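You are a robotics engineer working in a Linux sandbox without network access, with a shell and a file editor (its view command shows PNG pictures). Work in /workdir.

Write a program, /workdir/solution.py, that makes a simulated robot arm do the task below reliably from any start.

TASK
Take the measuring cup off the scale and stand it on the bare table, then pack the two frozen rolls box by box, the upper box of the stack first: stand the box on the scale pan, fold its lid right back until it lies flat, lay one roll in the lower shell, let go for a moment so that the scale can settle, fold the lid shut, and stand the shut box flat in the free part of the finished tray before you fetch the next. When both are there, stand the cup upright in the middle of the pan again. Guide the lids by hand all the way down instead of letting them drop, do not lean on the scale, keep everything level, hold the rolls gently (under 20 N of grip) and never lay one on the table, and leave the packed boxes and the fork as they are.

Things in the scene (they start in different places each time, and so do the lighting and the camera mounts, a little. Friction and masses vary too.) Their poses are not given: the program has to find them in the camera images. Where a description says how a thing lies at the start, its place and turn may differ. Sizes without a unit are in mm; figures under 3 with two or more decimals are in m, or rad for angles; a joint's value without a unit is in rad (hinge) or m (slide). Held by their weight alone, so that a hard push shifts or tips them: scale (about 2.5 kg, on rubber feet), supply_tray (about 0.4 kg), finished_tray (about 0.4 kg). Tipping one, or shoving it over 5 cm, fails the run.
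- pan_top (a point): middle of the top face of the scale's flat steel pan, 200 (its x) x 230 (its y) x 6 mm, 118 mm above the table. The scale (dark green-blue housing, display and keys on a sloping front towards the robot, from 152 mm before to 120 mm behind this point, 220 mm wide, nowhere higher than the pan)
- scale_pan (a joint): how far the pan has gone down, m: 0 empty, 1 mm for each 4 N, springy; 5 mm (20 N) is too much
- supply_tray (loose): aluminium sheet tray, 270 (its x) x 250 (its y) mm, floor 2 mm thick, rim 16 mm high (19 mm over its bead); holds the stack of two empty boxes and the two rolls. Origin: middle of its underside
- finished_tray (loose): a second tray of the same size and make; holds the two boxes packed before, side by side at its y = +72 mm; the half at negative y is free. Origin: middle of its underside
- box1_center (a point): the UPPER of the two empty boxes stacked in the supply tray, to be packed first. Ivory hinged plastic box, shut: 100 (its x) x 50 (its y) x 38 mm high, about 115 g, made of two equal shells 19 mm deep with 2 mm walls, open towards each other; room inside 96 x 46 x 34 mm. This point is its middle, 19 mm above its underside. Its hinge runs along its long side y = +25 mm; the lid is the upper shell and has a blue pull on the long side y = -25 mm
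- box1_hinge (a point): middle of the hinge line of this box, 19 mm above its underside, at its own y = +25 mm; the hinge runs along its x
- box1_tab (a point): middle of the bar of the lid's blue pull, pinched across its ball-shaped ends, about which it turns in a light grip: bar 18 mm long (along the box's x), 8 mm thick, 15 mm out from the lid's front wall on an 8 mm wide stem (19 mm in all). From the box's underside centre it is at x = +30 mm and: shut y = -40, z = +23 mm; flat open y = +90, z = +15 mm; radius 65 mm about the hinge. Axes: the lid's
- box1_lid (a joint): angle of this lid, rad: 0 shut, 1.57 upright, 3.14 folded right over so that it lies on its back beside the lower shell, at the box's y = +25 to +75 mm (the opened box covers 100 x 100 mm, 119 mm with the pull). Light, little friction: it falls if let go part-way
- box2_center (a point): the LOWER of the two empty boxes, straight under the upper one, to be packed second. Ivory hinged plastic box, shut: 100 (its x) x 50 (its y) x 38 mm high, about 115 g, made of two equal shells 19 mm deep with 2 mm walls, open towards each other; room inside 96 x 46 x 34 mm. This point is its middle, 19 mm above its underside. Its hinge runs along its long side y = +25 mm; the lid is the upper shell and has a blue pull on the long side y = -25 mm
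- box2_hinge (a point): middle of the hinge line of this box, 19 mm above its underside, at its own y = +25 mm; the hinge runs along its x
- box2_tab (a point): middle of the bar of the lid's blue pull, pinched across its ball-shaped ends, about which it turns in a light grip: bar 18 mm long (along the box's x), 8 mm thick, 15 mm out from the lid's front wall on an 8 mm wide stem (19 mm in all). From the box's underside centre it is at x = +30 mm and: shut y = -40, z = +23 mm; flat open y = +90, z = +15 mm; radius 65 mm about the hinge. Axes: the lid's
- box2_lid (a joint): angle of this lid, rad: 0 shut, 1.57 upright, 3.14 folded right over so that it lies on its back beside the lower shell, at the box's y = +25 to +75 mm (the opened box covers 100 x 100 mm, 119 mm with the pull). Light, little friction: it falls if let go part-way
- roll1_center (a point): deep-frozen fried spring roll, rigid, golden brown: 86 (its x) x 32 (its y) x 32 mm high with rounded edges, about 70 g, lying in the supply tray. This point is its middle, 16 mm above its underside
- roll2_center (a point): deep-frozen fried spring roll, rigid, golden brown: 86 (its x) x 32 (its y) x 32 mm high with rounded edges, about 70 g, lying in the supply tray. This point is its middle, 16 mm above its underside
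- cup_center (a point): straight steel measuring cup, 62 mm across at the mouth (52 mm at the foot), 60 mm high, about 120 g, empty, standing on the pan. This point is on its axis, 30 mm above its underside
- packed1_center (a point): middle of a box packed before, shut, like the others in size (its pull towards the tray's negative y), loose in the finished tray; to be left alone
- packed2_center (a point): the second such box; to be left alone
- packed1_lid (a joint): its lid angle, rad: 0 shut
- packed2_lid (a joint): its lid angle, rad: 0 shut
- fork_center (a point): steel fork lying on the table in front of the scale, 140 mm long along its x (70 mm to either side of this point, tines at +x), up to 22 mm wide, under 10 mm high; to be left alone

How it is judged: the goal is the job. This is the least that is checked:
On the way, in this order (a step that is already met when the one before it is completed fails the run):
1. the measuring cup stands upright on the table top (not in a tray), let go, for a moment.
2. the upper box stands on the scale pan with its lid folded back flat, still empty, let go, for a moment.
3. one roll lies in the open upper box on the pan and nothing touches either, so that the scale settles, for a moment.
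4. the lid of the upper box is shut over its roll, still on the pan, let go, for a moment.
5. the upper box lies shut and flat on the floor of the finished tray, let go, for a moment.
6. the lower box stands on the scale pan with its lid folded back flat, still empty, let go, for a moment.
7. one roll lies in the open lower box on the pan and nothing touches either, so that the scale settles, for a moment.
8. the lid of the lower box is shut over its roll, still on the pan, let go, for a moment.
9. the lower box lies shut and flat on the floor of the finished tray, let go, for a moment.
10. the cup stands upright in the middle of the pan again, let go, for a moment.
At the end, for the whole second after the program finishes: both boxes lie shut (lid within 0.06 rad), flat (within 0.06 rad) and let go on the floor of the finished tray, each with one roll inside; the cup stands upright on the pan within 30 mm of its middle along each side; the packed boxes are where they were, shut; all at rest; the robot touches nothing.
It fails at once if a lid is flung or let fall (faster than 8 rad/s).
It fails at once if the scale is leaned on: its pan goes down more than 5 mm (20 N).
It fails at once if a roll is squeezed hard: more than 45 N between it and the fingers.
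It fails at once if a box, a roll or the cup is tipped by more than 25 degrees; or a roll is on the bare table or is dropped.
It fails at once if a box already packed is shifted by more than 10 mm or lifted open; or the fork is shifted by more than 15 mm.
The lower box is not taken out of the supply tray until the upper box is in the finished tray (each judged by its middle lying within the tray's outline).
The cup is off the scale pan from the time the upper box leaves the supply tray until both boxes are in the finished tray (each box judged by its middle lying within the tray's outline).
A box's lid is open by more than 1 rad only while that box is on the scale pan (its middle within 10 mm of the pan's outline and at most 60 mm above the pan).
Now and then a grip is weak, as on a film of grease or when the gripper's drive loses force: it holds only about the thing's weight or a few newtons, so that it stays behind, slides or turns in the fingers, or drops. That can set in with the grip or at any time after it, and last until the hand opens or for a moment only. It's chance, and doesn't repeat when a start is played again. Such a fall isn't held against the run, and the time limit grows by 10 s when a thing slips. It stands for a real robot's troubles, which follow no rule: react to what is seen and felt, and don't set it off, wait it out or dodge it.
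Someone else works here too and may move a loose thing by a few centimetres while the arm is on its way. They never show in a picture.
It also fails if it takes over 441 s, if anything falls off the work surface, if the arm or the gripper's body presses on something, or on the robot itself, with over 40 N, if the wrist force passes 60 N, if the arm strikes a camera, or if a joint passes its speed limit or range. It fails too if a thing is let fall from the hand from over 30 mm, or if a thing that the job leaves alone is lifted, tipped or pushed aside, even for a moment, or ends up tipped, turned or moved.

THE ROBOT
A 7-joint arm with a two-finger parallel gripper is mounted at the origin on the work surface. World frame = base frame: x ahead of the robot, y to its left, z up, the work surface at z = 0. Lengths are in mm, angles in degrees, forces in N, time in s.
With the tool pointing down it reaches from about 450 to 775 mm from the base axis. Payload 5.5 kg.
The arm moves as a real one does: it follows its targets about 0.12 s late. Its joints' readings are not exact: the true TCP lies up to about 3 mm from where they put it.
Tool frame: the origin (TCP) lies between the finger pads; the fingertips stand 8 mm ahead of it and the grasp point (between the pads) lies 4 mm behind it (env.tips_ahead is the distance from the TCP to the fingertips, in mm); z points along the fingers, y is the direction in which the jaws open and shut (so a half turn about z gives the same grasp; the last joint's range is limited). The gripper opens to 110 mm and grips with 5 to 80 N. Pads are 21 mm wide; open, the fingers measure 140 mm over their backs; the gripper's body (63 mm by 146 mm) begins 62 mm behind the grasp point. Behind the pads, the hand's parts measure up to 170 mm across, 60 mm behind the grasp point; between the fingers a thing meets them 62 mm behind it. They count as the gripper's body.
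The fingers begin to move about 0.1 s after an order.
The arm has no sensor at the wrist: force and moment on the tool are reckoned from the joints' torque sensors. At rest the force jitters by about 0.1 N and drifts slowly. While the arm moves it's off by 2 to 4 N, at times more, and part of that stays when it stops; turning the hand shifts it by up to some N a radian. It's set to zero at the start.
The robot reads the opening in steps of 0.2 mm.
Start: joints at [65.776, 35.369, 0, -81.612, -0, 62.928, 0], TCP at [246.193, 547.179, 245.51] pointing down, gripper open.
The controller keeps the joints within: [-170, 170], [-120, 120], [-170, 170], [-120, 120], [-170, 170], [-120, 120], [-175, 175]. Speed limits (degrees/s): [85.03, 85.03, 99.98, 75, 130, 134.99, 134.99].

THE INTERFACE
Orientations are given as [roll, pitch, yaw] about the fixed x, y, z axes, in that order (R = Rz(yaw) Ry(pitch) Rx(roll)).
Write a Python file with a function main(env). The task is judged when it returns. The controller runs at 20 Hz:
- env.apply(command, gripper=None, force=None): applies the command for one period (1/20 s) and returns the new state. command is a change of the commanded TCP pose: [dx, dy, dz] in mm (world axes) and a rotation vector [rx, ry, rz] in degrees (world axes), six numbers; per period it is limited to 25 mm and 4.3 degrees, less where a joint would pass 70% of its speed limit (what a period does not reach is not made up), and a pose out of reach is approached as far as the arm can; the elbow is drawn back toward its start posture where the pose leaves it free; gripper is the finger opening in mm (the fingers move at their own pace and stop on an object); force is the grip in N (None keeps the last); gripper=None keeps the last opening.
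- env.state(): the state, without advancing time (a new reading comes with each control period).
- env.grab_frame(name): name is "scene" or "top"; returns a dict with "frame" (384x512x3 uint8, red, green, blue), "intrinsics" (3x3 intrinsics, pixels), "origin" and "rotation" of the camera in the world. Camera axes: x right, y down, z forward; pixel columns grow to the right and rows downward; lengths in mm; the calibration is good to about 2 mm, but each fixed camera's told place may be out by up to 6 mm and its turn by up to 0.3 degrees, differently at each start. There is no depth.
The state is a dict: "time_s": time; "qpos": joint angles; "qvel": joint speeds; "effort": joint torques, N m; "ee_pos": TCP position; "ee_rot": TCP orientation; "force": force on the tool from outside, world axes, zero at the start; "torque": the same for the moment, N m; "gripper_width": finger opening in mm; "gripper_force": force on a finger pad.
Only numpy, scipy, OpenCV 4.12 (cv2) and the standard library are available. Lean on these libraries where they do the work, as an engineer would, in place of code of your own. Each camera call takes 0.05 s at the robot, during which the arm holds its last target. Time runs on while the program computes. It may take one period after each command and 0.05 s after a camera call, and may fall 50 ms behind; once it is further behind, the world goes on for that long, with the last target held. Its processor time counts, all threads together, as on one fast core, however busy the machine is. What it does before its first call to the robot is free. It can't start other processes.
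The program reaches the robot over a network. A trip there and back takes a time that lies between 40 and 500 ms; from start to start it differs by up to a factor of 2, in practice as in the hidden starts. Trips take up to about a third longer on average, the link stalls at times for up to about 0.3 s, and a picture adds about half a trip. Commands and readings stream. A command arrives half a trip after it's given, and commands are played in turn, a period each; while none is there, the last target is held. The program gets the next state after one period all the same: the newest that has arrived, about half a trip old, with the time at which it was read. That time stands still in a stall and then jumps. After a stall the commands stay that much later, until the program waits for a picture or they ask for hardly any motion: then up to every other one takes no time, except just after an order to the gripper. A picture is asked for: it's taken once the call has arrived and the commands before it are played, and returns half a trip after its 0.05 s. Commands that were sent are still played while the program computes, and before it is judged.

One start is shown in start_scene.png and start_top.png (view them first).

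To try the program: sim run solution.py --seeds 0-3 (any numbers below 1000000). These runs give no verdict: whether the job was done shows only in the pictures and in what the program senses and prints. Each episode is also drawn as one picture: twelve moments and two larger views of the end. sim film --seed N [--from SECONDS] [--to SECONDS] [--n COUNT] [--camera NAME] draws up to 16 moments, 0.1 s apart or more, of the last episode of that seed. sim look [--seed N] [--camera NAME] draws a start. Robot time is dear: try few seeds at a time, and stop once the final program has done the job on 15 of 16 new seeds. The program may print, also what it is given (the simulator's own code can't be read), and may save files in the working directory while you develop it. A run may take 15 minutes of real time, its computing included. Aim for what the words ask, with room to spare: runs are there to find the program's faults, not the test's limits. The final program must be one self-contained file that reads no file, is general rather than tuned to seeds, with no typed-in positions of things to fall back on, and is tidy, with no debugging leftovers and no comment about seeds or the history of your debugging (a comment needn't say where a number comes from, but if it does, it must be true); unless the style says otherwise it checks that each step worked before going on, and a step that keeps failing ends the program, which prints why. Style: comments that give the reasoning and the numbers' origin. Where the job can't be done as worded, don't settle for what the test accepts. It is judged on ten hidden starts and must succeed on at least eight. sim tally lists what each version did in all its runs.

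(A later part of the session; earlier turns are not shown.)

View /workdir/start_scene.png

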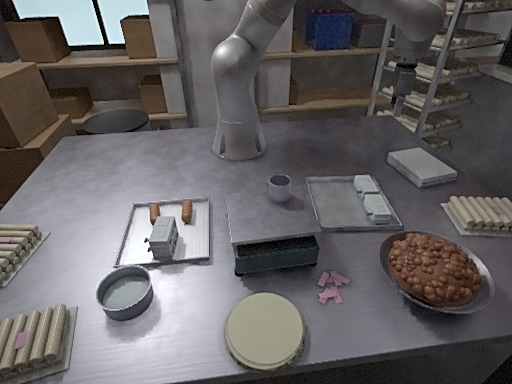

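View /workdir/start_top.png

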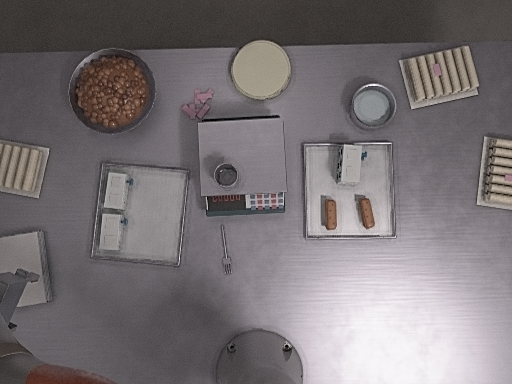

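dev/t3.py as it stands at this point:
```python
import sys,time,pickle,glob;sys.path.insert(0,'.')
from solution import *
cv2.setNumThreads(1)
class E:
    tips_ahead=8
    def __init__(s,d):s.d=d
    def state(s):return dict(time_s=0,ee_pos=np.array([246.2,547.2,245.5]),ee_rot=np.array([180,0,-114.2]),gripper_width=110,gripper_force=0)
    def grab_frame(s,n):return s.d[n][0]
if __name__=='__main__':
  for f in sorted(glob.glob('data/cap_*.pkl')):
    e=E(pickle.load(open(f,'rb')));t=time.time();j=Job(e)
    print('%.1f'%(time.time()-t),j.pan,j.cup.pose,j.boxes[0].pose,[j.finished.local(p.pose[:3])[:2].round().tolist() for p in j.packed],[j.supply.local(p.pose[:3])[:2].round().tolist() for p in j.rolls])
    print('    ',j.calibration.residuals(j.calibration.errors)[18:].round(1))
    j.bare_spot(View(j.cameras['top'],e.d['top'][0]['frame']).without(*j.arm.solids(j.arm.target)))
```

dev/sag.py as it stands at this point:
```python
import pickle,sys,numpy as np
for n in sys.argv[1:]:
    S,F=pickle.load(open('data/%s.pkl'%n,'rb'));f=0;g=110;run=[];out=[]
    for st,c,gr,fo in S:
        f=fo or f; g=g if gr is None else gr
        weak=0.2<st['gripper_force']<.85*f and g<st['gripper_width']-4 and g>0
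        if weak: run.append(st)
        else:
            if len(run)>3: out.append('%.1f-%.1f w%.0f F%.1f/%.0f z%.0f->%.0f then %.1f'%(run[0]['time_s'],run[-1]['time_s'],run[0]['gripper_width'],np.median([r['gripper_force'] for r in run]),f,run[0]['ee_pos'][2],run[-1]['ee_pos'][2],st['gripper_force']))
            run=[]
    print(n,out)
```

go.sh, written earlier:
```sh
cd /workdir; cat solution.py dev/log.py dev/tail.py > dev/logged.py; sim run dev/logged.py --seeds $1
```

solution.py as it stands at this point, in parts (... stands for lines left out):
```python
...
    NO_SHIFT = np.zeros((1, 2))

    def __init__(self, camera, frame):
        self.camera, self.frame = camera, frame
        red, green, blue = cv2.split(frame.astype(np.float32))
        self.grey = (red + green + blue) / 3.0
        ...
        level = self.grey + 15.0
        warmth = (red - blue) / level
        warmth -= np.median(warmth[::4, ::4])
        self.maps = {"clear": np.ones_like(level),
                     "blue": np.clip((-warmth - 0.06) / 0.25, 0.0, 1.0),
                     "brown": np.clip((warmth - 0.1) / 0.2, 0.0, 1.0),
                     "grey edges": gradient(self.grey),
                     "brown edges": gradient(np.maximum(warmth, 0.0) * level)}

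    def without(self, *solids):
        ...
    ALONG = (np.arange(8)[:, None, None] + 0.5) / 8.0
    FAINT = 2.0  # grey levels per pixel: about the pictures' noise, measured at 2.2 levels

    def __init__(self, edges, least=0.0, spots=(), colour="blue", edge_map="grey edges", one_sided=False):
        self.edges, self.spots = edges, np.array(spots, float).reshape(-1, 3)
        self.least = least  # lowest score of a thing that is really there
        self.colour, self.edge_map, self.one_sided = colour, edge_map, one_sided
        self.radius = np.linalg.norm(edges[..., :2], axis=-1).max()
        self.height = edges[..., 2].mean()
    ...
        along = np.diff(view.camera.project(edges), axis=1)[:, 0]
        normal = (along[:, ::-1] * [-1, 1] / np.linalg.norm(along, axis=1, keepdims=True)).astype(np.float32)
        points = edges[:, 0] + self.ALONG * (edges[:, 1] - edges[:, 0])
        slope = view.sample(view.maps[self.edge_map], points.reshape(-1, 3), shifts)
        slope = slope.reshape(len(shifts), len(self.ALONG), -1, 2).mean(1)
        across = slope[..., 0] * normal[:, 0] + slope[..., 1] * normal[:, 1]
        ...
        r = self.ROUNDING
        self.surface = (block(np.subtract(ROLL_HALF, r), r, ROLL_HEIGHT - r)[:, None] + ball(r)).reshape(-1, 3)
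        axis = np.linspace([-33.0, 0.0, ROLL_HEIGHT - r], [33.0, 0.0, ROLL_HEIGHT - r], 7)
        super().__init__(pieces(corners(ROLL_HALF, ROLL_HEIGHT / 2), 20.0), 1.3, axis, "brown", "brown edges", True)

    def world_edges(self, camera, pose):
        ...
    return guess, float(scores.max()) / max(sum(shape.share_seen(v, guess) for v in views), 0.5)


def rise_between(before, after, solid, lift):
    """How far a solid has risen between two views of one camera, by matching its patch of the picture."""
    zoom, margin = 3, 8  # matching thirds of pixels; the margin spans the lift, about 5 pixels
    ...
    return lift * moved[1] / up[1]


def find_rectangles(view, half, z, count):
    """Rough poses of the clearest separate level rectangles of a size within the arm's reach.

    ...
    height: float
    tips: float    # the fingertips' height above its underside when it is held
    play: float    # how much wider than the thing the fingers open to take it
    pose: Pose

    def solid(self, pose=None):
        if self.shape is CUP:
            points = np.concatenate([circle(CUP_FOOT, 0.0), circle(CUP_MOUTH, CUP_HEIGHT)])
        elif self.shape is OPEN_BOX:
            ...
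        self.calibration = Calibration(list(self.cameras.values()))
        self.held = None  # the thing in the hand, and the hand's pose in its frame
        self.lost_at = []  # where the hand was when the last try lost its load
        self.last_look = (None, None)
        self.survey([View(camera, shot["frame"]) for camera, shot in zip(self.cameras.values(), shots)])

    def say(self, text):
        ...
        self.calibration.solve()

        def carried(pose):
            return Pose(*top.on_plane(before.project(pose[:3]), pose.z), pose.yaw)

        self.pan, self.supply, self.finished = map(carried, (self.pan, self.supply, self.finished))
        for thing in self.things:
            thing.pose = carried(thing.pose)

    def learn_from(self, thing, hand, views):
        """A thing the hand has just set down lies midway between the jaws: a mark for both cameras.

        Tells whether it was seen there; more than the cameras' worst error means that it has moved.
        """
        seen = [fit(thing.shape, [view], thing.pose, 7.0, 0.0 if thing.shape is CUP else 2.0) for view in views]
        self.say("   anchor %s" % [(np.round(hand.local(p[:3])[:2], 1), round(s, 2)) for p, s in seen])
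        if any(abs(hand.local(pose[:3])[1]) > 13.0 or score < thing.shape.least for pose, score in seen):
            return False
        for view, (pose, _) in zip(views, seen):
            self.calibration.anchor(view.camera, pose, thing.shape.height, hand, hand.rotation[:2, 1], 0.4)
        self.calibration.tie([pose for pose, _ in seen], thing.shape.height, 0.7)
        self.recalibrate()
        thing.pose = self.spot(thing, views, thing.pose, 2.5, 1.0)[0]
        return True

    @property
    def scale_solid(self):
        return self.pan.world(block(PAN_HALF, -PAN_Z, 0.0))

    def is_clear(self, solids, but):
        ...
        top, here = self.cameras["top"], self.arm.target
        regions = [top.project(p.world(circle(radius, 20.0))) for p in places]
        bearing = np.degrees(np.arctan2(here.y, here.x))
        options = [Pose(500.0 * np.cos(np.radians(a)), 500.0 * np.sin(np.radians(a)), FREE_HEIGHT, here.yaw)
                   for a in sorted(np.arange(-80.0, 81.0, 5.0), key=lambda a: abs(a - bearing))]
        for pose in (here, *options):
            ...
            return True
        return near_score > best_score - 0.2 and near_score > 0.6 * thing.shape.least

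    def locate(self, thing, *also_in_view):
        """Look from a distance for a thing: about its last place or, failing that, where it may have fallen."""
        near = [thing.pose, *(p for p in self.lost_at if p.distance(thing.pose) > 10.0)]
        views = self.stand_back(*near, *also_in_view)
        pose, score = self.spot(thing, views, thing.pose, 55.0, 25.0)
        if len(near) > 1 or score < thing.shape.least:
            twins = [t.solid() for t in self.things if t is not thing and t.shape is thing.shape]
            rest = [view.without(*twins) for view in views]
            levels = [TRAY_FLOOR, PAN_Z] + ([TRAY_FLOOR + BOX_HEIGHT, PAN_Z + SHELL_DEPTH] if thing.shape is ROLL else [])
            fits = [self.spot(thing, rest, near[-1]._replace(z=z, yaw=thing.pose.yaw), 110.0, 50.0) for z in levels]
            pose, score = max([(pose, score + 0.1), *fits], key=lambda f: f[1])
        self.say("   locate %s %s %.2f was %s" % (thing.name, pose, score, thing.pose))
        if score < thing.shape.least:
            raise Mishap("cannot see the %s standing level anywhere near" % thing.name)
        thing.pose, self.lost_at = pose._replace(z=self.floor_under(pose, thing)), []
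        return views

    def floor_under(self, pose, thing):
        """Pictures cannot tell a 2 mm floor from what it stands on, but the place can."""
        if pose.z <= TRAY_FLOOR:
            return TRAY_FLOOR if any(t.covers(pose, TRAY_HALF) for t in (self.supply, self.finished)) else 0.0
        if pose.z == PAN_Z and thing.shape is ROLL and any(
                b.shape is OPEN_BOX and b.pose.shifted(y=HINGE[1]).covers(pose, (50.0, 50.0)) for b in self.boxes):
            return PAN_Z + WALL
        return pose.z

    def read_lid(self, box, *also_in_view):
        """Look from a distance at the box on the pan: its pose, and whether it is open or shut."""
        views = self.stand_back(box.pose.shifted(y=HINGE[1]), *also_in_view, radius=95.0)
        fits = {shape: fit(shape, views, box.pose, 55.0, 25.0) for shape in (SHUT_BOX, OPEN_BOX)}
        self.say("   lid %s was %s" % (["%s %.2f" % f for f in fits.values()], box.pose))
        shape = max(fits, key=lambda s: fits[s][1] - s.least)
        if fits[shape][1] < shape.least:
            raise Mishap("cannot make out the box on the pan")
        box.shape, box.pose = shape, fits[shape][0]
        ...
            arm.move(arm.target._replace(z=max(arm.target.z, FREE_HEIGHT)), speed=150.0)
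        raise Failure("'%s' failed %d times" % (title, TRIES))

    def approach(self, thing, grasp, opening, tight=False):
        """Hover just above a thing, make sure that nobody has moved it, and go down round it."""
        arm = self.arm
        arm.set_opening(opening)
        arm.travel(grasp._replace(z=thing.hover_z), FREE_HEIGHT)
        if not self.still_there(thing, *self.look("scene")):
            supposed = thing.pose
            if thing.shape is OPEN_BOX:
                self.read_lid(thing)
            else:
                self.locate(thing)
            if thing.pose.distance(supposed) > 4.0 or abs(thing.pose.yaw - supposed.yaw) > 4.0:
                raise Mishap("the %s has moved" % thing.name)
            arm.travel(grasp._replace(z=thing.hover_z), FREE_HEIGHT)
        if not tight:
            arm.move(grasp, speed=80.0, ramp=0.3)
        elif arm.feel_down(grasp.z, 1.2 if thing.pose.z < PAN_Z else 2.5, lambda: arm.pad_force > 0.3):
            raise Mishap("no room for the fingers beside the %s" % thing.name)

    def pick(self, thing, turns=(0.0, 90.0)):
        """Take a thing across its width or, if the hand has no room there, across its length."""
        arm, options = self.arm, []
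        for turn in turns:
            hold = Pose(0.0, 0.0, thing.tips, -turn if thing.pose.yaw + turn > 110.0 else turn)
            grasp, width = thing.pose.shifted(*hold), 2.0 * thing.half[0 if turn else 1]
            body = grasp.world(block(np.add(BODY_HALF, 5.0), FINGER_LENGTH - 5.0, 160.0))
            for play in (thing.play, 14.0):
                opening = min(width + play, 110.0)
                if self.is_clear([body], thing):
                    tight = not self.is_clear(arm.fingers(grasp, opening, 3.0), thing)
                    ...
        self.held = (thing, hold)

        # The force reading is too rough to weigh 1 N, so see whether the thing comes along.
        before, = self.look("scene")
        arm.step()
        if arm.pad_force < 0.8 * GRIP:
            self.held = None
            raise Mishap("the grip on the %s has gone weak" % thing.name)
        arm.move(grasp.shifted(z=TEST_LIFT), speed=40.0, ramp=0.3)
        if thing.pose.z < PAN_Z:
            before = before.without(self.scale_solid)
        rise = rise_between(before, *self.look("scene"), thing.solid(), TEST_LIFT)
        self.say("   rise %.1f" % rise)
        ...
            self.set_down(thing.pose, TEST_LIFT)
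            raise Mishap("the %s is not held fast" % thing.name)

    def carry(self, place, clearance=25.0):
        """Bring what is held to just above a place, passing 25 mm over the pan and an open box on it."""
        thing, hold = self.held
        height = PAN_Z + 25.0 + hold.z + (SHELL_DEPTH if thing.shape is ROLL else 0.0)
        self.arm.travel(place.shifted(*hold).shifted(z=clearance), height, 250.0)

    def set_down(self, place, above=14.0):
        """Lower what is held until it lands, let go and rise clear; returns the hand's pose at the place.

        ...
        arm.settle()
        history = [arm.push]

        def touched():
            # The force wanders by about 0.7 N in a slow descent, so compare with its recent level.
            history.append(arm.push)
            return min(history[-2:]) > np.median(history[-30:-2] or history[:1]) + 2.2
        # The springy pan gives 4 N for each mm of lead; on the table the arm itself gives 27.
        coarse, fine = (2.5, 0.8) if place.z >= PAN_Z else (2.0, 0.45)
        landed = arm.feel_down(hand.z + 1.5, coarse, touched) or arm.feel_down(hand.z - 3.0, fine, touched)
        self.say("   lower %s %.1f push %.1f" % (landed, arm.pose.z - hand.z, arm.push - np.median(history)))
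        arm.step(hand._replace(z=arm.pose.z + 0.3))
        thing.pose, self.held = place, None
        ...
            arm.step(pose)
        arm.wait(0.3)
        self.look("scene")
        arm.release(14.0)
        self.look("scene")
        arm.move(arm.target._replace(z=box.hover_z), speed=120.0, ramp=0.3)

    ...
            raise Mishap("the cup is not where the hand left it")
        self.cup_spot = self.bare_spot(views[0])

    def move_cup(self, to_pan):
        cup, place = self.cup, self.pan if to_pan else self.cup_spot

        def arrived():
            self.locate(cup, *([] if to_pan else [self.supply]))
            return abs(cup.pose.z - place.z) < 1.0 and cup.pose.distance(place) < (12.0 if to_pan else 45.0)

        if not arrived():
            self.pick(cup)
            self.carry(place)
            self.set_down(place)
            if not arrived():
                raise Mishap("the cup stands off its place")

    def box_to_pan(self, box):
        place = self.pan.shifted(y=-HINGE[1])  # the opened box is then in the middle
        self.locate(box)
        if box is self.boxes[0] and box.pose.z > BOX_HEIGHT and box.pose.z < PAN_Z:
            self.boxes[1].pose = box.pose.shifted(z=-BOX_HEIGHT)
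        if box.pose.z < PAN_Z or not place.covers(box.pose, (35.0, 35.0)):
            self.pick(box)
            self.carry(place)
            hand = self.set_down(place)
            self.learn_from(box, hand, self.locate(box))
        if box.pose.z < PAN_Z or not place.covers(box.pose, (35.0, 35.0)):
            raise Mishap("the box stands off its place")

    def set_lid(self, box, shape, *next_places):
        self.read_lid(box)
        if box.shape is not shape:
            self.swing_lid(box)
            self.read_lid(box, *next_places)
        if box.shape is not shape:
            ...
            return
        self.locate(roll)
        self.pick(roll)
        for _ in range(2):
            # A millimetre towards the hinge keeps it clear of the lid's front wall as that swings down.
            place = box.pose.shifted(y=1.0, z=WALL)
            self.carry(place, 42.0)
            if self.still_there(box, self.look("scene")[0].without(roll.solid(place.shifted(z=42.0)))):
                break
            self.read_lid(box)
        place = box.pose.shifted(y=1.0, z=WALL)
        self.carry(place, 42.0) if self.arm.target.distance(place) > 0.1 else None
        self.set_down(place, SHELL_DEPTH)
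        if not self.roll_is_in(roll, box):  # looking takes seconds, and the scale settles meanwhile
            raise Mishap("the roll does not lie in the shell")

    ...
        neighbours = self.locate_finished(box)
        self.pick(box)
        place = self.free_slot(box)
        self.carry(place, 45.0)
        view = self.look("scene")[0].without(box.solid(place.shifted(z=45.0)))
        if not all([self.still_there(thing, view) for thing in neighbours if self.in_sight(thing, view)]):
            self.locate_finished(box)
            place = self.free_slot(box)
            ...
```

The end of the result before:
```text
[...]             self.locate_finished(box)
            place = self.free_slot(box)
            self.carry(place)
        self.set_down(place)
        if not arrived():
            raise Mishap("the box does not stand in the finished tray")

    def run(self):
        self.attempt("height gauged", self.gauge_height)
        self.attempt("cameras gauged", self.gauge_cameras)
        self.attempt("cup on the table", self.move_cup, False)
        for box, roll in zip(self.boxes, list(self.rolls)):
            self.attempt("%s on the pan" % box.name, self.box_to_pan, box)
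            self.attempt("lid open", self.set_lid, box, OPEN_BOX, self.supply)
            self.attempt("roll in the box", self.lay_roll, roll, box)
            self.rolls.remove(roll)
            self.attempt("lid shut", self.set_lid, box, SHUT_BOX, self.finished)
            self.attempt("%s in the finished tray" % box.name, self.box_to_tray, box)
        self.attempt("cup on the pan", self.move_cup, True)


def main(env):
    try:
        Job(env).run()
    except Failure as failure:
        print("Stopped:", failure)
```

```bash
cd /workdir; python3 - <<'E'
exec(open('dev/ed.py').read())
rep('''            return Pose(*top.on_plane(before.project(pose[:3]), pose.z), pose.yaw)''',
'''            return Pose(*top.on_plane(before.project(pose[:3]), pose.z)[:2], pose.z, pose.yaw)''')
# lift check
between('def rise_between(','def find_rectangles(','''def rise_between(before, after, channel, solid, lift):
    """How far a solid has risen between two views of one camera, by matching its patch of a map."""
    zoom, margin = 3, 8  # matching thirds of pixels; the margin spans the lift, about 5 pixels
    pixels = before.camera.project(solid)
    mask = np.zeros(before.grey.shape, np.uint8)
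    cv2.fillConvexPoly(mask, np.round(hull(pixels)).astype(np.int32), 1)
    mask *= before.maps["clear"] > 0.0
    x, y, w, h = cv2.boundingRect(mask)
    if mask.sum() < 30:
        return lift  # hidden, so no evidence against it

    def cut(image, extra, how=cv2.INTER_LINEAR):
        patch = cv2.getRectSubPix(image, (w + 2 * extra, h + 2 * extra), (x + (w - 1) / 2, y + (h - 1) / 2))
        return cv2.resize(patch, None, fx=zoom, fy=zoom, interpolation=how)

    match = cv2.matchTemplate(cut(after.plain[channel], margin), cut(before.plain[channel], 0),
                              cv2.TM_CCOEFF_NORMED, mask=cut(mask, 0, cv2.INTER_NEAREST))
    moved = np.array(cv2.minMaxLoc(np.nan_to_num(match, posinf=0.0))[3]) / zoom - margin
    up = (before.camera.project(solid + [0.0, 0.0, lift]) - pixels).mean(0)
    return lift * moved[1] / up[1]


''')
rep('self.camera, self.frame = camera, frame','self.camera = camera')
rep('''        self.maps = {"clear"''','''        self.plain = {"grey": self.grey, "brown": np.maximum(warmth, 0.0) * level}  # never blanked
        self.maps = {"clear"''')
rep('''                     "grey edges": gradient(self.grey),
                     "brown edges": gradient(np.maximum(warmth, 0.0) * level)}''',
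'''                     **{name + " edges": gradient(image) for name, image in self.plain.items()}}''')
rep('colour="blue", edge_map="grey edges", one_sided','colour="blue", channel="grey", one_sided')
rep('self.colour, self.edge_map, self.one_sided = colour, edge_map, one_sided','self.colour, self.channel, self.one_sided = colour, channel, one_sided')
rep('view.maps[self.edge_map]','view.maps[self.channel + " edges"]')
rep('"brown", "brown edges", True','"brown", "brown", True')
between('        if thing.pose.z < PAN_Z:\n            before','    def carry(','''        rise = rise_between(self.unhidden(thing, before, thing.pose.z), *self.look("scene"),
                            thing.shape.channel, thing.solid(), TEST_LIFT)
        self.say("   rise %.1f" % rise)
        # Weak grips come by chance: the same complaint about one thing a third time is the picture's fault.
        lagging = rise < TEST_LIFT - 6.0 and thing.doubts < 2
        if lagging or arm.pad_force < 0.8 * GRIP:
            thing.doubts += lagging
            self.set_down(thing.pose, TEST_LIFT)
            raise Mishap("the %s is not held fast" % thing.name)
        thing.doubts = 0

''')
rep('''    pose: Pose

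    def solid''','''    pose: Pose
    doubts: int = 0  # test lifts in a row in which it seemed to stay behind

    def solid''')
# anchors
between('    def learn_from(','    @property\n    def scale_solid','''    def learn_from(self, thing, hand, views):
        """A thing the hand has just set down lies midway between the jaws: a mark for both cameras.

        Tells whether it was seen there; more than the cameras' worst error means that it has moved.
        """
        seen = [self.spot(thing, [view], thing.pose, 7.0, 2.0) for view in views]
        self.say("   anchor %s" % [(np.round(hand.local(p[:3])[:2], 1), round(s, 2)) for p, s in seen])
        if any(abs(hand.local(pose[:3])[1]) > 13.0 or score < 0.8 * thing.shape.least for pose, score in seen):
            return False
        # The arm's own error changes over the table, and it is on the pan that millimetres count.
        doubt = 1.0 if thing.pose.z == PAN_Z else 4.0
        for view, (pose, _) in zip(views, seen):
            self.calibration.anchor(view.camera, pose, thing.shape.height, hand, hand.rotation[:2, 1], 0.4 * doubt)
        self.calibration.tie([pose for pose, _ in seen], thing.shape.height, 0.7 * doubt)
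        self.recalibrate()
        thing.pose = self.spot(thing, views, thing.pose, 2.5, 1.0)[0]
        return True

''')
rep('FREE_HEIGHT, here.yaw)','FREE_HEIGHT, 0.0)')
between('    def locate(self','    def floor_under','''    def locate(self, thing, *also_in_view):
        """Look from a distance for a thing: about its last place or, failing that, where it may have fallen."""
        near = [thing.pose, *(p for p in self.lost_at if p.distance(thing.pose) > 10.0)]
        views = self.stand_back(*near, *also_in_view)
        pose, score = self.spot(thing, views, thing.pose, 55.0, 25.0)
        if len(near) > 1 or score < thing.shape.least:
            # Its old place gets a small start on the others: the scores are only so precise.
            pose, score = max([(pose, score + 0.1), *self.search(thing, views, near[-1])], key=lambda f: f[1])
        if thing.shape is ROLL:  # the top camera sees its ends best, and lengthwise it has least play
            pose = self.spot(thing, views[:1], pose, 4.0, 3.0)[0]
        self.say("   locate %s %s %.2f was %s" % (thing.name, pose, score, thing.pose))
        if score < thing.shape.least:
            raise Mishap("cannot see the %s standing level anywhere near" % thing.name)
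        thing.pose, self.lost_at = pose._replace(z=self.floor_under(pose, thing)), []
        return views

    def search(self, thing, views, lost_at):
        """Fits of a lost thing on each level where it may lie; only on the right one do the cameras agree."""
        twins = [t for t in self.things if t is not thing and t.shape is thing.shape]
        if thing.shape is not ROLL:
            views = [view.without(*(twin.solid() for twin in twins)) for view in views]
            return [self.spot(thing, views, lost_at._replace(z=z, yaw=thing.pose.yaw), 110.0, 50.0)
                    for z in (TRAY_FLOOR, PAN_Z)]
        top, fits = views[0].camera, []
        for rough in find_rolls(views[0]):
            if all(rough.distance(twin.pose) > ROLL_HALF[1] for twin in twins):
                pixel = top.project(rough.world([0.0, 0.0, ROLL.height]))
                for z in (TRAY_FLOOR, TRAY_FLOOR + BOX_HEIGHT, PAN_Z, PAN_Z + SHELL_DEPTH):
                    guess = Pose(*top.on_plane(pixel, z + ROLL.height)[:2], z, rough.yaw)
                    fits.append(self.spot(thing, views, guess, 5.0, 5.0))
        return fits

''')
between('    def approach(self','    def pick(self','''    def approach(self, thing, grasp, opening, tight=False):
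        """Hover just above a thing, make sure that nobody has moved it, and go down round it."""
        arm = self.arm
        above = grasp._replace(z=thing.hover_z)
        # With the jaws along x the hand's long side would hide the thing from the scene camera: keep behind it.
        hover = above._replace(x=above.x - 40.0) if abs(grasp.yaw) > 45.0 and thing.pose.z >= PAN_Z else above
        arm.set_opening(opening)
        arm.travel(hover, FREE_HEIGHT)
        if not self.still_there(thing, *self.look("scene")):
            supposed = thing.pose
            if thing.shape is OPEN_BOX:
                self.read_lid(thing)
            else:
                self.locate(thing)
            if thing.pose.distance(supposed) > 4.0 or abs(thing.pose.yaw - supposed.yaw) > 4.0:
                raise Mishap("the %s has moved" % thing.name)
            arm.travel(above, FREE_HEIGHT)

        # Readings come too late to stop a quick descent, so halt with the fingertips a hair below
        # its top: should one have come down on it after all, that is felt at a harmless force.
        arm.move(above, grasp._replace(z=thing.solid()[:, 2].max() - 0.8), speed=80.0, ramp=0.3)
        arm.settle()
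        arm.wait(0.15)
        if arm.pad_force > 0.3 or tight and arm.feel_down(grasp.z, 1.2, lambda: arm.pad_force > 0.3):
            raise Mishap("something is in the fingers' way beside the %s" % thing.name)
        arm.move(grasp, speed=80.0, ramp=0.3)

''')
between('        def touched():\n            # The force wanders','        self.say("   lower','''        def pushes(limit):
            # The force wanders by 1 to 2 N in a slow descent, so compare with its recent level.
            history.append(arm.push)
            return min(history[-2:]) > np.median(history[-30:-2] or history[:1]) + limit

        # The springy pan gives 4 N for each mm of lead; on the table the arm itself gives 27.
        # High up the limit is stricter, since a false alarm there would let the thing fall.
        coarse, fine = (2.2, 0.8) if place.z >= PAN_Z else (2.0, 0.45)
        landed = (arm.feel_down(hand.z + 1.5, coarse, lambda: pushes(3.3))
                  or arm.feel_down(hand.z - 2.0, fine, lambda: pushes(2.0)))
''')
rep('''        self.look("scene")
        arm.release(14.0)
        self.look("scene")
''','''        arm.release(14.0)
''')
between('    def move_cup(','    def set_lid','''    def move_cup(self, to_pan):
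        cup, place = self.cup, self.pan if to_pan else self.cup_spot

        def arrived():
            return cup.pose.z == place.z and cup.pose.distance(place) < (12.0 if to_pan else 45.0)

        self.locate(cup)
        if not arrived():
            self.pick(cup)
            self.carry(place)
            hand = self.set_down(place)
            self.learn_from(cup, hand, self.locate(cup, *([] if to_pan else [self.supply])))
        if not arrived():
            raise Mishap("the cup stands off its place")

    def box_to_pan(self, box):
        place = self.pan.shifted(y=-HINGE[1])  # the opened box is then in the middle

        def arrived():
            return box.pose.z == PAN_Z and place.covers(box.pose, (35.0, 35.0))

        self.locate(box)
        if not (arrived() and self.y_gauged):
            self.pick(box)
            self.carry(place)
            hand = self.set_down(place)
            self.y_gauged |= self.learn_from(box, hand, self.locate(box))
        if not (arrived() and self.y_gauged):  # the pull leaves the fingers only 3 mm for errors in y
            raise Mishap("the box is not where the hand left it")

''')
rep('''        self.last_look = (None, None)
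''','''        self.last_look = (None, None)  # when both cameras last looked, and their views
        self.y_gauged = False
''')
between('        for _ in range(2):\n            # A millimetre','        if not self.roll_is_in(roll, box):  # looking','''        # A millimetre towards the hinge keeps it clear of the lid's front wall as that swings down.
        bed = Pose(0.0, 1.0, WALL, 0.0)
        if not self.still_there(box, self.carry_and_look(box.pose.shifted(*bed))):
            self.read_lid(box)
            self.carry(box.pose.shifted(*bed), 45.0)
        self.set_down(box.pose.shifted(*bed), SHELL_DEPTH)
''')
rep('''        self.carry(place, 45.0)
        view = self.look("scene")[0].without(box.solid(place.shifted(z=45.0)))
''','''        view = self.carry_and_look(place)
''')
rep('''    def set_down(self, place''','''    def carry_and_look(self, place):
        """Carry to above a place, high enough to clear a box that has been pushed there; the scene view."""
        clearance = BOX_HEIGHT + 7.0
        self.carry(place, clearance)
        return self.look("scene")[0].without(self.held[0].solid(place.shifted(z=clearance)))

    def set_down(self, place''')
rep('self.carry(box.pose.shifted(*bed), 45.0)','self.carry(box.pose.shifted(*bed))')
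save()
E
python3 dev/t3.py | head -2; sh dev/go.sh 1-2,5-6 > /tmp/o2.txt 2>&1 || cat /tmp/o2.txt | head; grep -v '   lid \|   grip\|   locate' /tmp/o2.txt | cut -c1-150; python3 dev/sag.py $(grep -o 'r[0-9]\{5,\}' /tmp/o2.txt)
```

```text
0.9 (646.2, 17.1, 118.0; 6.7 deg) (647.6, 14.9, 118.0; 0.0 deg) (554.0, -351.2, 40.0; -8.8 deg) [[-58.0, 89.0], [56.0, 90.0]] [[-61.0, 53.0], [-56.0, -49.0]]
     [ 1.  -0.4 -0.6  0.3  0.7  0.1 -1.2  0.3]
seed 1: ran (266.6 s, 5.82 s of it while the program computed)
  peaks (forces smoothed over 0.04 s; joint_speed as a share of its limit): {'wrist_N': 17.67, 'joint_speed': 0.57}
  printed:
      6.7 s     z error 1.42
      7.4 s  height gauged
      8.3 s     there? cup near [-0.6  2.8  0.   0. ] 3.13 best [-0.6  2.8  0.   0. ] 3.13 seen 0.75
     13.8 s     rise 21.3
     17.0 s     lower True -0.2 push 2.4
     20.4 s     anchor [(array([2.5, 0.8]), 2.09), (array([3.3, 1.9]), 2.77)]
     20.4 s  cameras gauged
     22.8 s     there? cup near [0.3 0.  0.  0. ] 3.18 best [0.3 0.  0.  0. ] 3.18 seen 1.00
     27.6 s     rise 19.2
     35.2 s     lower True 1.9 push 15.0
     37.9 s     anchor [(array([2.2, 6.7]), 2.21), (array([ 3.9, 10.8]), 1.99)]
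     37.9 s  cup on the table
     41.3 s     there? upper box near [ 0.  -1.4  0.   0.3] 2.91 best [ 0.  -1.4  0.   0.3] 2.91 seen 0.80
     46.2 s     rise 18.5
     53.4 s     lower True -0.1 push 2.2
     56.5 s     anchor [(array([-3. , -1.9]), 3.27), (array([ 0.8, -2.3]), 2.77)]
     56.5 s  upper box on the pan
     61.3 s     there? upper box near [ 3.9  0.6  0.  -2.8] 3.63 best [ 3.9  0.6  0.  -2.8] 3.63 seen 0.50
     73.7 s  lid open
     73.7 s     roll in box -12.3 0.1 skew 3.8 score 0.22
     78.2 s     there? roll near [-3.1  0.8  0.   1.4] 2.52 best [-3.1  0.8  0.   1.4] 2.52 seen 1.00
     83.0 s     rise 19.2
     86.1 s     there? upper box near [ 1.9  0.8  0.  -0.2] 2.83 best [ 1.9  0.8  0.  -0.2] 2.83 seen 0.77
     92.2 s     lower True -0.1 push 1.5
     95.1 s     roll in box -1.4 0.4 skew 0.4 score 2.85
     95.1 s  roll in the box
     98.3 s     there? upper box near [ 1.7 -0.3  0.   0.4] 2.70 best [ 1.7 -0.3  0.   0.4] 2.70 seen 1.00
    110.6 s  lid shut
    115.0 s     there? upper box near [ 1.4  0.   0.  -1.1] 3.02 best [ 1.4  0.   0.  -1.1] 3.02 seen 1.00
    119.9 s     rise 18.3
    122.7 s     there? packed box near [ 0.8 -0.3  0.  -0.3] 3.38 best [ 0.8 -0.3  0.  -0.3] 3.38 seen 1.00
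    128.7 s     lower True 0.0 push 5.8
    132.1 s  upper box in the finished tray
    136.8 s     there? lower box near [ 0.  -0.6  0.   0.3] 2.74 best [ 0.  -0.6  0.   0.3] 2.74 seen 0.80
    142.0 s     rise 19.5
    149.6 s     lower True -0.3 push 2.4
    152.6 s     anchor [(array([-2.8,  0.3]), 3.32), (array([ 1.4, -0.2]), 2.77)]
    152.6 s  lower box on the pan
    157.5 s     there? lower box near [ 2.5  0.8  0.  -1.4] 3.70 best [ 2.5  0.8  0.  -1.4] 3.70 seen 0.52
    170.3 s  lid open
    170.3 s     roll in box -12.5 -1.9 skew -1.1 score 0.21
    175.1 s     there? roll near [1.9 0.6 0.  4.5] 2.60 best [1.9 0.6 0.  4.5] 2.60 seen 0.85
    179.9 s  (roll in the box) it slipped out of the fingers at (425.5, -390.3, 31.4; -9.0 deg)
    182.3 s     roll in box -1.7 -0.1 skew 3.4 score 0.21
    187.1 s     there? roll near [0.3 0.6 0.  3.8] 2.58 best [0.3 0.6 0.  3.8] 2.58 seen 0.85
    191.9 s     rise 19.1
    195.3 s     there? lower box near [ 1.1 -0.3  0.   0. ] 2.95 best [ 1.1 -0.3  0.   0. ] 2.95 seen 0.79
    202.2 s     lower True -0.3 push 2.4
    205.0 s     roll in box -0.8 0.9 skew 1.1 score 2.84
    205.0 s  roll in the box
    208.3 s     there? lower box near [1.7 0.  0.  0.9] 2.90 best [1.7 0.  0.  0.9] 2.90 seen 1.00
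    220.6 s  lid shut
    225.1 s     there? lower box near [ 1.4 -0.3  0.  -1.1] 2.93 best [ 1.4 -0.3  0.  -1.1] 2.93 seen 1.00
    230.2 s     rise 18.3
    233.2 s     there? packed box near [-0.3  0.   0.   1.1] 2.91 best [-0.3  0.   0.   1.1] 2.91 seen 1.00
    233.2 s     there? packed box near [ 0.6  0.   0.  -0.6] 3.39 best [ 0.6  0.   0.  -0.6] 3.39 seen 1.00
    233.2 s     there? upper box near [ 0.6  0.3  0.  -0.6] 3.42 best [ 0.6  0.3  0.  -0.6] 3.42 seen 1.00
    239.5 s     lower True -0.3 push 5.9
    242.7 s  lower box in the finished tray
    247.7 s     there? cup near [0.  1.7 0.  0. ] 2.03 best [0.  1.7 0.  0. ] 2.03 seen 1.00
    252.7 s     rise 17.2
    261.4 s     lower True 0.5 push 2.3
    264.2 s     anchor [(array([-3.3,  0.1]), 2.57), (array([-2.9, -0.5]), 3.2)]
    264.2 s  cup on the pan
    log r21472071
seed 2: ran (279.79 s, 5.43 s of it while the program computed)
  peaks (forces smoothed over 0.04 s; joint_speed as a share of its limit): {'wrist_N': 11.5, 'joint_speed': 0.6}
  printed:
      8.0 s     z error 1.91
      8.6 s  height gauged
     10.0 s     there? cup near [3.6 0.3 0.  0. ] 2.20 best [3.6 0.3 0.  0. ] 2.20 seen 0.77
     15.9 s     rise 13.4
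     20.3 s     lower True -0.7 push 2.8
     23.8 s     anchor [(array([ 0.3, -1.7]), 2.44), (array([-0.6, -1.7]), 2.24)]
     23.8 s  cameras gauged
     26.3 s     there? cup near [-0.6 -0.8  0.   0. ] 1.98 best [-0.6 -0.8  0.   0. ] 1.98 seen 1.00
     31.7 s     rise 15.6
     43.4 s     lower True -0.3 push 4.6
     46.2 s     anchor [(array([1.4, 4.2]), 2.37), (array([3.3, 8.6]), 1.67)]
     46.2 s  cup on the table
     50.0 s     there? upper box near [ 0.  -1.9  0.  -0.9] 2.99 best [ 0.  -1.9  0.  -0.9] 2.99 seen 0.91
     55.5 s     rise 18.4
     63.5 s     lower True -0.1 push 2.9
     66.7 s     anchor [(array([ 1.2, -1. ]), 3.51), (array([ 1. , -1.6]), 3.89)]
     66.7 s  upper box on the pan
     69.9 s     there? upper box near [-0.3 -0.3  0.   0.6] 4.23 best [-0.3 -0.3  0.   0.6] 4.23 seen 0.90
     82.5 s  lid open
     82.5 s     roll in box -15.7 -20.1 skew -8.6 score 0.19
     87.4 s     there? roll near [-0.3 -4.2  0.   7.3] 3.07 best [-5.8 -4.4  0.  14.9] 3.18 seen 0.62
     92.7 s     rise 18.7
     96.0 s     there? upper box near [0.3 0.3 0.  1.1] 4.06 best [0.3 0.3 0.  1.1] 4.06 seen 0.79
    103.5 s     lower True -0.2 push 2.4
    106.6 s     roll in box 1.4 0.4 skew 0.2 score 2.59
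    106.6 s  roll in the box
    109.9 s     there? upper box near [1.9 0.  0.  1.1] 3.45 best [1.9 0.  0.  1.1] 3.45 seen 0.81
    122.4 s  lid shut
    125.6 s     there? upper box near [0. 0. 0. 0.] 3.78 best [0. 0. 0. 0.] 3.78 seen 1.00
    131.3 s     rise 16.9
    134.4 s     there? packed box near [ 0.3  0.3  0.  -0.3] 3.72 best [ 0.3  0.3  0.  -0.3] 3.72 seen 1.00
    139.4 s     lower True 2.0 push 10.2
    142.7 s  upper box in the finished tray
    147.8 s     there? lower box near [-0.3 -1.7  0.   0. ] 2.64 best [-0.3 -1.7  0.   0. ] 2.64 seen 0.92
    153.5 s     rise 19.4
    161.7 s     lower True -0.1 push 3.1
    164.8 s     anchor [(array([ 1.2, -0.4]), 3.51), (array([0.8, 0.6]), 3.89)]
    164.8 s  lower box on the pan
    168.0 s     there? lower box near [ 0.3  0.3  0.  -0.6] 4.17 best [ 0.3  0.3  0.  -0.6] 4.17 seen 0.90
    180.6 s  lid open
    180.6 s     roll in box -13.2 -18.7 skew -6.5 score 0.19
    185.1 s     there? roll near [-2.5  0.   0.   3.5] 3.15 best [-2.5  0.   0.   3.5] 3.15 seen 0.82
    190.3 s     rise 18.7
    193.3 s     there? lower box near [0.6 0.6 0.  1.1] 3.98 best [0.6 0.6 0.  1.1] 3.98 seen 0.81
    200.7 s     lower True 0.0 push 2.3
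    203.7 s     roll in box 1.1 0.4 skew -0.2 score 2.59
    203.7 s  roll in the box
    207.1 s     there? lower box near [ 2.2 -1.1  0.   2.8] 3.27 best [ 2.2 -1.1  0.   2.8] 3.27 seen 0.81
    219.6 s  lid shut
    223.0 s     there? lower box near [0.3 0.6 0.  0.6] 3.90 best [0.3 0.6 0.  0.6] 3.90 seen 1.00
    228.5 s     rise 19.2
    232.0 s     there? packed box near [-1.4 -0.6  0.   1.4] 3.50 best [-1.4 -0.6  0.   1.4] 3.50 seen 1.00
    232.0 s     there? packed box near [0.3 0.  0.  0. ] 3.65 best [0.3 0.  0.  0. ] 3.65 seen 1.00
    232.0 s     there? upper box near [-2.8 -0.6  0.   0.3] 3.58 best [-2.8 -0.6  0.   0.3] 3.58 seen 1.00
    239.5 s     lower True -0.4 push 6.8
    242.7 s  lower box in the finished tray
    248.7 s     there? cup near [-1.7  0.8  0.   0. ] 1.81 best [-1.7  0.8  0.   0. ] 1.81 seen 1.00
    253.4 s  (cup on the pan) the grip on the cup has gone weak
    259.1 s     there? cup near [-0.6  1.4  0.   0. ] 1.70 best [-0.6  1.4  0.   0. ] 1.70 seen 1.00
    264.5 s     rise 16.9
    274.2 s     lower True 0.1 push 1.2
    277.2 s     anchor [(array([-0.6, -0.1]), 2.36), (array([-0.6, -0.1]), 2.2)]
    277.2 s  cup on the pan
    log r27805731
seed 5: ran (319.05 s, 5.49 s of it while the program computed)
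  peaks (forces smoothed over 0.04 s; joint_speed as a share of its limit): {'wrist_N': 9.78, 'joint_speed': 0.6}
  printed:
      7.2 s     z error 1.79
      7.9 s  height gauged
      9.4 s     there? cup near [-0.3  0.6  0.   0. ] 2.58 best [-0.3  0.6  0.   0. ] 2.58 seen 0.75
     14.2 s  (cameras gauged) the grip on the cup has gone weak
     16.5 s     there? cup near [-1.1 -0.6  0.   0. ] 2.61 best [-1.1 -0.6  0.   0. ] 2.61 seen 0.75
     22.4 s     rise 16.0
     26.2 s     lower True -0.1 push 1.9
     29.4 s     anchor [(array([-0.6,  2.5]), 2.09), (array([0.3, 2.8]), 2.49)]
     29.4 s  cameras gauged
     31.9 s     there? cup near [ 0.8 -0.3  0.   0. ] 2.42 best [ 0.8 -0.3  0.   0. ] 2.42 seen 1.00
     37.2 s     rise 17.2
     48.1 s     lower True -0.3 push 4.5
     50.9 s     anchor [(array([3.3, 0. ]), 3.33), (array([-1.1, -1.1]), 2.61)]
     50.9 s  cup on the table
     54.4 s     there? upper box near [ 0.3  1.1  0.  -2.3] 2.98 best [ 0.3  1.1  0.  -2.3] 2.98 seen 0.80
     60.1 s     rise 18.8
     68.4 s     lower True -0.2 push 2.1
     71.4 s     anchor [(array([-1.6, -1.5]), 3.5), (array([-0.3,  0.3]), 3.82)]
     71.4 s  upper box on the pan
     74.8 s     there? upper box near [ 0.6  1.4  0.  -0.6] 4.57 best [ 0.6  1.4  0.  -0.6] 4.57 seen 0.60
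     87.4 s  lid open
     87.4 s     roll in box 13.1 -0.7 skew -3.0 score 0.11
     92.1 s     there? roll near [-3.3  2.8  0.  -7.3] 2.88 best [-1.4  2.5  0.  -9. ] 2.90 seen 0.81
     97.5 s     rise 17.7
    100.7 s     there? upper box near [ 0.6 -0.3  0.   0.7] 3.75 best [ 0.6 -0.3  0.   0.7] 3.75 seen 0.81
    108.6 s     lower True -0.4 push 2.9
    111.5 s     roll in box -0.5 2.5 skew -0.2 score 2.60
    111.5 s  roll in the box
    114.9 s     there? upper box near [-2.2  0.   0.  -1.1] 2.86 best [-2.2  0.   0.  -1.1] 2.86 seen 1.00
    127.5 s  lid shut
    130.9 s     there? upper box near [0.6 0.3 0.  0.9] 3.29 best [0.6 0.3 0.  0.9] 3.29 seen 1.00
    136.6 s     rise 16.0
    139.9 s     there? packed box near [ 0.3 -0.6  0.   1.4] 3.55 best [ 0.3 -0.6  0.   1.4] 3.55 seen 1.00
    139.9 s     there? packed box near [-1.1 -1.1  0.  -1.7] 3.43 best [-1.1 -1.1  0.  -1.7] 3.43 seen 1.00
    145.2 s     lower True 1.7 push 6.8
    148.4 s  upper box in the finished tray
    153.7 s     there? lower box near [ 1.9  0.3  0.  -2.8] 3.07 best [ 1.9  0.3  0.  -2.8] 3.07 seen 0.80
    159.3 s     rise -1.4
    166.7 s     lower True -0.0 push 2.9
    168.3 s  (lower box on the pan) the lower box is not held fast
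    174.6 s     there? lower box near [ 1.7  1.1  0.  -2.3] 3.24 best [ 1.7  1.1  0.  -2.3] 3.24 seen 0.80
    180.1 s     rise -0.0
    187.6 s     lower True -0.0 push 4.0
    189.2 s  (lower box on the pan) the lower box is not held fast
    195.7 s     there? lower box near [ 0.8 -0.3  0.  -1.1] 3.16 best [ 0.8 -0.3  0.  -1.1] 3.16 seen 0.80
    201.3 s     rise -0.0
    210.1 s     lower True -0.4 push 2.0
    213.1 s     anchor [(array([-0.8, -0. ]), 3.46), (array([0.5, 0.3]), 3.84)]
    213.1 s  lower box on the pan
    216.5 s     there? lower box near [1.1 2.2 0.  0.3] 4.41 best [1.1 2.2 0.  0.3] 4.41 seen 0.60
    229.5 s  lid open
    229.5 s     roll in box 13.8 -1.8 skew -0.6 score 0.12
    234.5 s     there? roll near [-0.8  2.8  0.  -7.3] 2.91 best [-4.2  4.4  0.  -9. ] 3.03 seen 0.81
    239.8 s     rise 17.8
    243.4 s     there? lower box near [ 0.3 -0.6  0.   0.5] 3.70 best [ 0.3 -0.6  0.   0.5] 3.70 seen 0.81
    251.1 s     lower True -0.4 push 2.7
    253.9 s     roll in box -1.0 2.7 skew 0.2 score 2.58
    253.9 s  roll in the box
    257.4 s     there? lower box near [ 1.4 -0.6  0.   1.2] 2.94 best [ 1.4 -0.6  0.   1.2] 2.94 seen 1.00
    270.3 s  lid shut
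    273.5 s     there? lower box near [ 0.  -0.6  0.   0. ] 3.20 best [ 0.  -0.6  0.   0. ] 3.20 seen 1.00
    279.2 s     rise 18.3
    282.8 s     there? packed box near [ 0.8 -1.7  0.   0.3] 3.49 best [ 0.8 -1.7  0.   0.3] 3.49 seen 1.00
    282.8 s     there? packed box near [-0.3  0.3  0.   0.3] 3.49 best [-0.3  0.3  0.   0.3] 3.49 seen 1.00
    282.8 s     there? upper box near [ 1.4 -1.7  0.   0. ] 3.21 best [ 1.4 -1.7  0.   0. ] 3.21 seen 1.00
    290.2 s     lower True -0.3 push 3.4
    293.4 s  lower box in the finished tray
    299.0 s     there? cup near [-1.1 -0.6  0.   0. ] 2.62 best [-1.1 -0.6  0.   0. ] 2.62 seen 1.00
    304.4 s     rise 17.1
    313.5 s     lower True 0.3 push 3.6
    316.3 s     anchor [(array([-1.7,  1. ]), 2.17), (array([-2.5,  0.7]), 2.49)]
    316.3 s  cup on the pan
    log r48735919
seed 6: ran (266.26 s, 6.15 s of it while the program computed)
  peaks (forces smoothed over 0.04 s; joint_speed as a share of its limit): {'wrist_N': 9.53, 'joint_speed': 0.6}
  printed:
      7.1 s     z error 1.45
      7.7 s  height gauged
      8.8 s     there? cup near [3.9 0.3 0.  0. ] 2.06 best [3.9 0.3 0.  0. ] 2.06 seen 0.75
     14.2 s     rise 20.1
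     17.8 s     lower True -0.7 push 2.9
     21.1 s     anchor [(array([-2.2,  0.3]), 1.62), (array([-3.1,  2.5]), 2.63)]
     21.1 s  cameras gauged
     23.3 s     there? cup near [-0.3  0.3  0.   0. ] 2.66 best [-0.3  0.3  0.   0. ] 2.66 seen 1.00
     28.3 s     rise 18.9
     39.0 s     lower True -0.5 push 3.5
     41.9 s     anchor [(array([-0.6, -5.8]), 2.35), (array([-0.3, -5.3]), 2.54)]
     41.9 s  cup on the table
     45.3 s     there? upper box near [ 0.8  0.6  0.  -0.6] 2.92 best [ 0.8  0.6  0.  -0.6] 2.92 seen 0.90
     50.6 s     rise 18.8
     58.5 s     lower True -0.1 push 1.6
     61.5 s     anchor [(array([0.7, 4.5]), 3.06), (array([3.2, 3.7]), 2.53)]
     61.5 s  upper box on the pan
     64.5 s     there? upper box near [ 1.4 -0.3  0.  -1.4] 2.70 best [ 1.4 -0.3  0.  -1.4] 2.70 seen 0.90
     76.6 s  lid open
     76.6 s     roll in box 11.9 -13.7 skew -0.8 score 0.09
     81.3 s     there? roll near [-2.5  1.1  0.  -3.1] 2.54 best [-2.5  1.1  0.  -3.1] 2.54 seen 1.00
     86.0 s     rise 17.7
     89.9 s     there? upper box near [ 3.1 -0.3  0.   0.9] 2.48 best [ 3.1 -0.3  0.   0.9] 2.48 seen 0.75
     96.1 s     lower True 0.1 push 2.5
     99.0 s     roll in box 4.4 1.3 skew 1.3 score 2.52
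     99.0 s  roll in the box
    102.1 s     there? upper box near [5.3 0.3 0.  2.5] 2.41 best [5.3 0.3 0.  2.5] 2.41 seen 0.87
    114.8 s  lid shut
    117.8 s     there? upper box near [1.1 0.  0.  0. ] 2.76 best [1.1 0.  0.  0. ] 2.76 seen 1.00
    122.7 s     rise 19.3
    125.6 s     there? packed box near [ 0.3 -0.3  0.   0.6] 2.93 best [ 0.3 -0.3  0.   0.6] 2.93 seen 1.00
    125.6 s     there? packed box near [0.8 0.6 0.  0.9] 2.91 best [0.8 0.6 0.  0.9] 2.91 seen 1.00
    131.0 s     lower True 0.3 push 2.9
    134.6 s  upper box in the finished tray
    139.7 s     there? lower box near [ 0.8  0.3  0.  -0.3] 2.45 best [ 0.8  0.3  0.  -0.3] 2.45 seen 0.88
    144.7 s     rise 18.3
    153.0 s     lower True -0.2 push 1.2
    156.0 s     anchor [(array([0.3, 0.3]), 2.9), (array([ 2. , -0.8]), 2.6)]
    156.0 s  lower box on the pan
    159.0 s     there? lower box near [ 0.8  1.9  0.  -1.1] 2.44 best [ 0.8  1.9  0.  -1.1] 2.44 seen 0.90
    171.0 s  lid open
    171.0 s     roll in box 12.9 -13.5 skew 1.1 score 0.09
    176.2 s     there? roll near [ 1.4  2.2  0.  -5.2] 2.70 best [ 1.4  2.2  0.  -5.2] 2.70 seen 0.80
    180.7 s  (roll in the box) it slipped out of the fingers at (376.8, 433.1, 32.1; 3.1 deg)
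    182.9 s     roll in box 13.3 -14.3 skew 1.1 score 0.11
    187.7 s     there? roll near [ 1.1  2.5  0.  -6.2] 2.71 best [ 1.1  2.5  0.  -6.2] 2.71 seen 0.80
    192.4 s     rise 17.8
    196.6 s     there? lower box near [ 3.1 -0.3  0.   1.9] 2.53 best [ 3.1 -0.3  0.   1.9] 2.53 seen 0.75
    202.8 s     lower True -0.3 push 2.6
    205.6 s     roll in box 2.5 0.4 skew -0.2 score 2.52
    205.6 s  roll in the box
    208.7 s     there? lower box near [2.2 0.3 0.  0.7] 2.49 best [2.2 0.3 0.  0.7] 2.49 seen 0.83
    221.2 s  lid shut
    224.3 s     there? lower box near [ 0.8  0.6  0.  -0.6] 2.85 best [ 0.8  0.6  0.  -0.6] 2.85 seen 1.00
    229.3 s     rise 19.3
    232.4 s     there? packed box near [ 0.6  0.   0.  -0.9] 2.96 best [ 0.6  0.   0.  -0.9] 2.96 seen 1.00
    232.4 s     there? packed box near [0.6 0.8 0.  0.9] 2.94 best [0.6 0.8 0.  0.9] 2.94 seen 1.00
    232.4 s     there? upper box near [0.8 0.6 0.  0.6] 2.26 best [0.8 0.6 0.  0.6] 2.26 seen 1.00
    238.2 s     lower True 0.0 push 3.6
    241.3 s  lower box in the finished tray
    247.1 s     there? cup near [0. 0. 0. 0.] 2.56 best [0. 0. 0. 0.] 2.56 seen 1.00
    251.9 s     rise 17.2
    261.1 s     lower True 0.1 push 2.7
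    263.9 s     anchor [(array([ 1.1, -0.5]), 2.12), (array([-0. ,  0.6]), 2.86)]
    263.9 s  cup on the pan
    log r20897476
seed 1 drawn, picture: /workdir/pics/film_27_1.png
seed 2 drawn, picture: /workdir/pics/film_27_2.png
seed 5 drawn, picture: /workdir/pics/film_27_5.png
seed 6 drawn, picture: /workdir/pics/film_27_6.png
4 run
r21472071 []
r27805731 ['252.5-253.6 w63 F3.7/8 z48->48 then 3.7']
r48735919 ['13.5-14.3 w60 F5.6/8 z166->166 then 5.6']
r20897476 []
```

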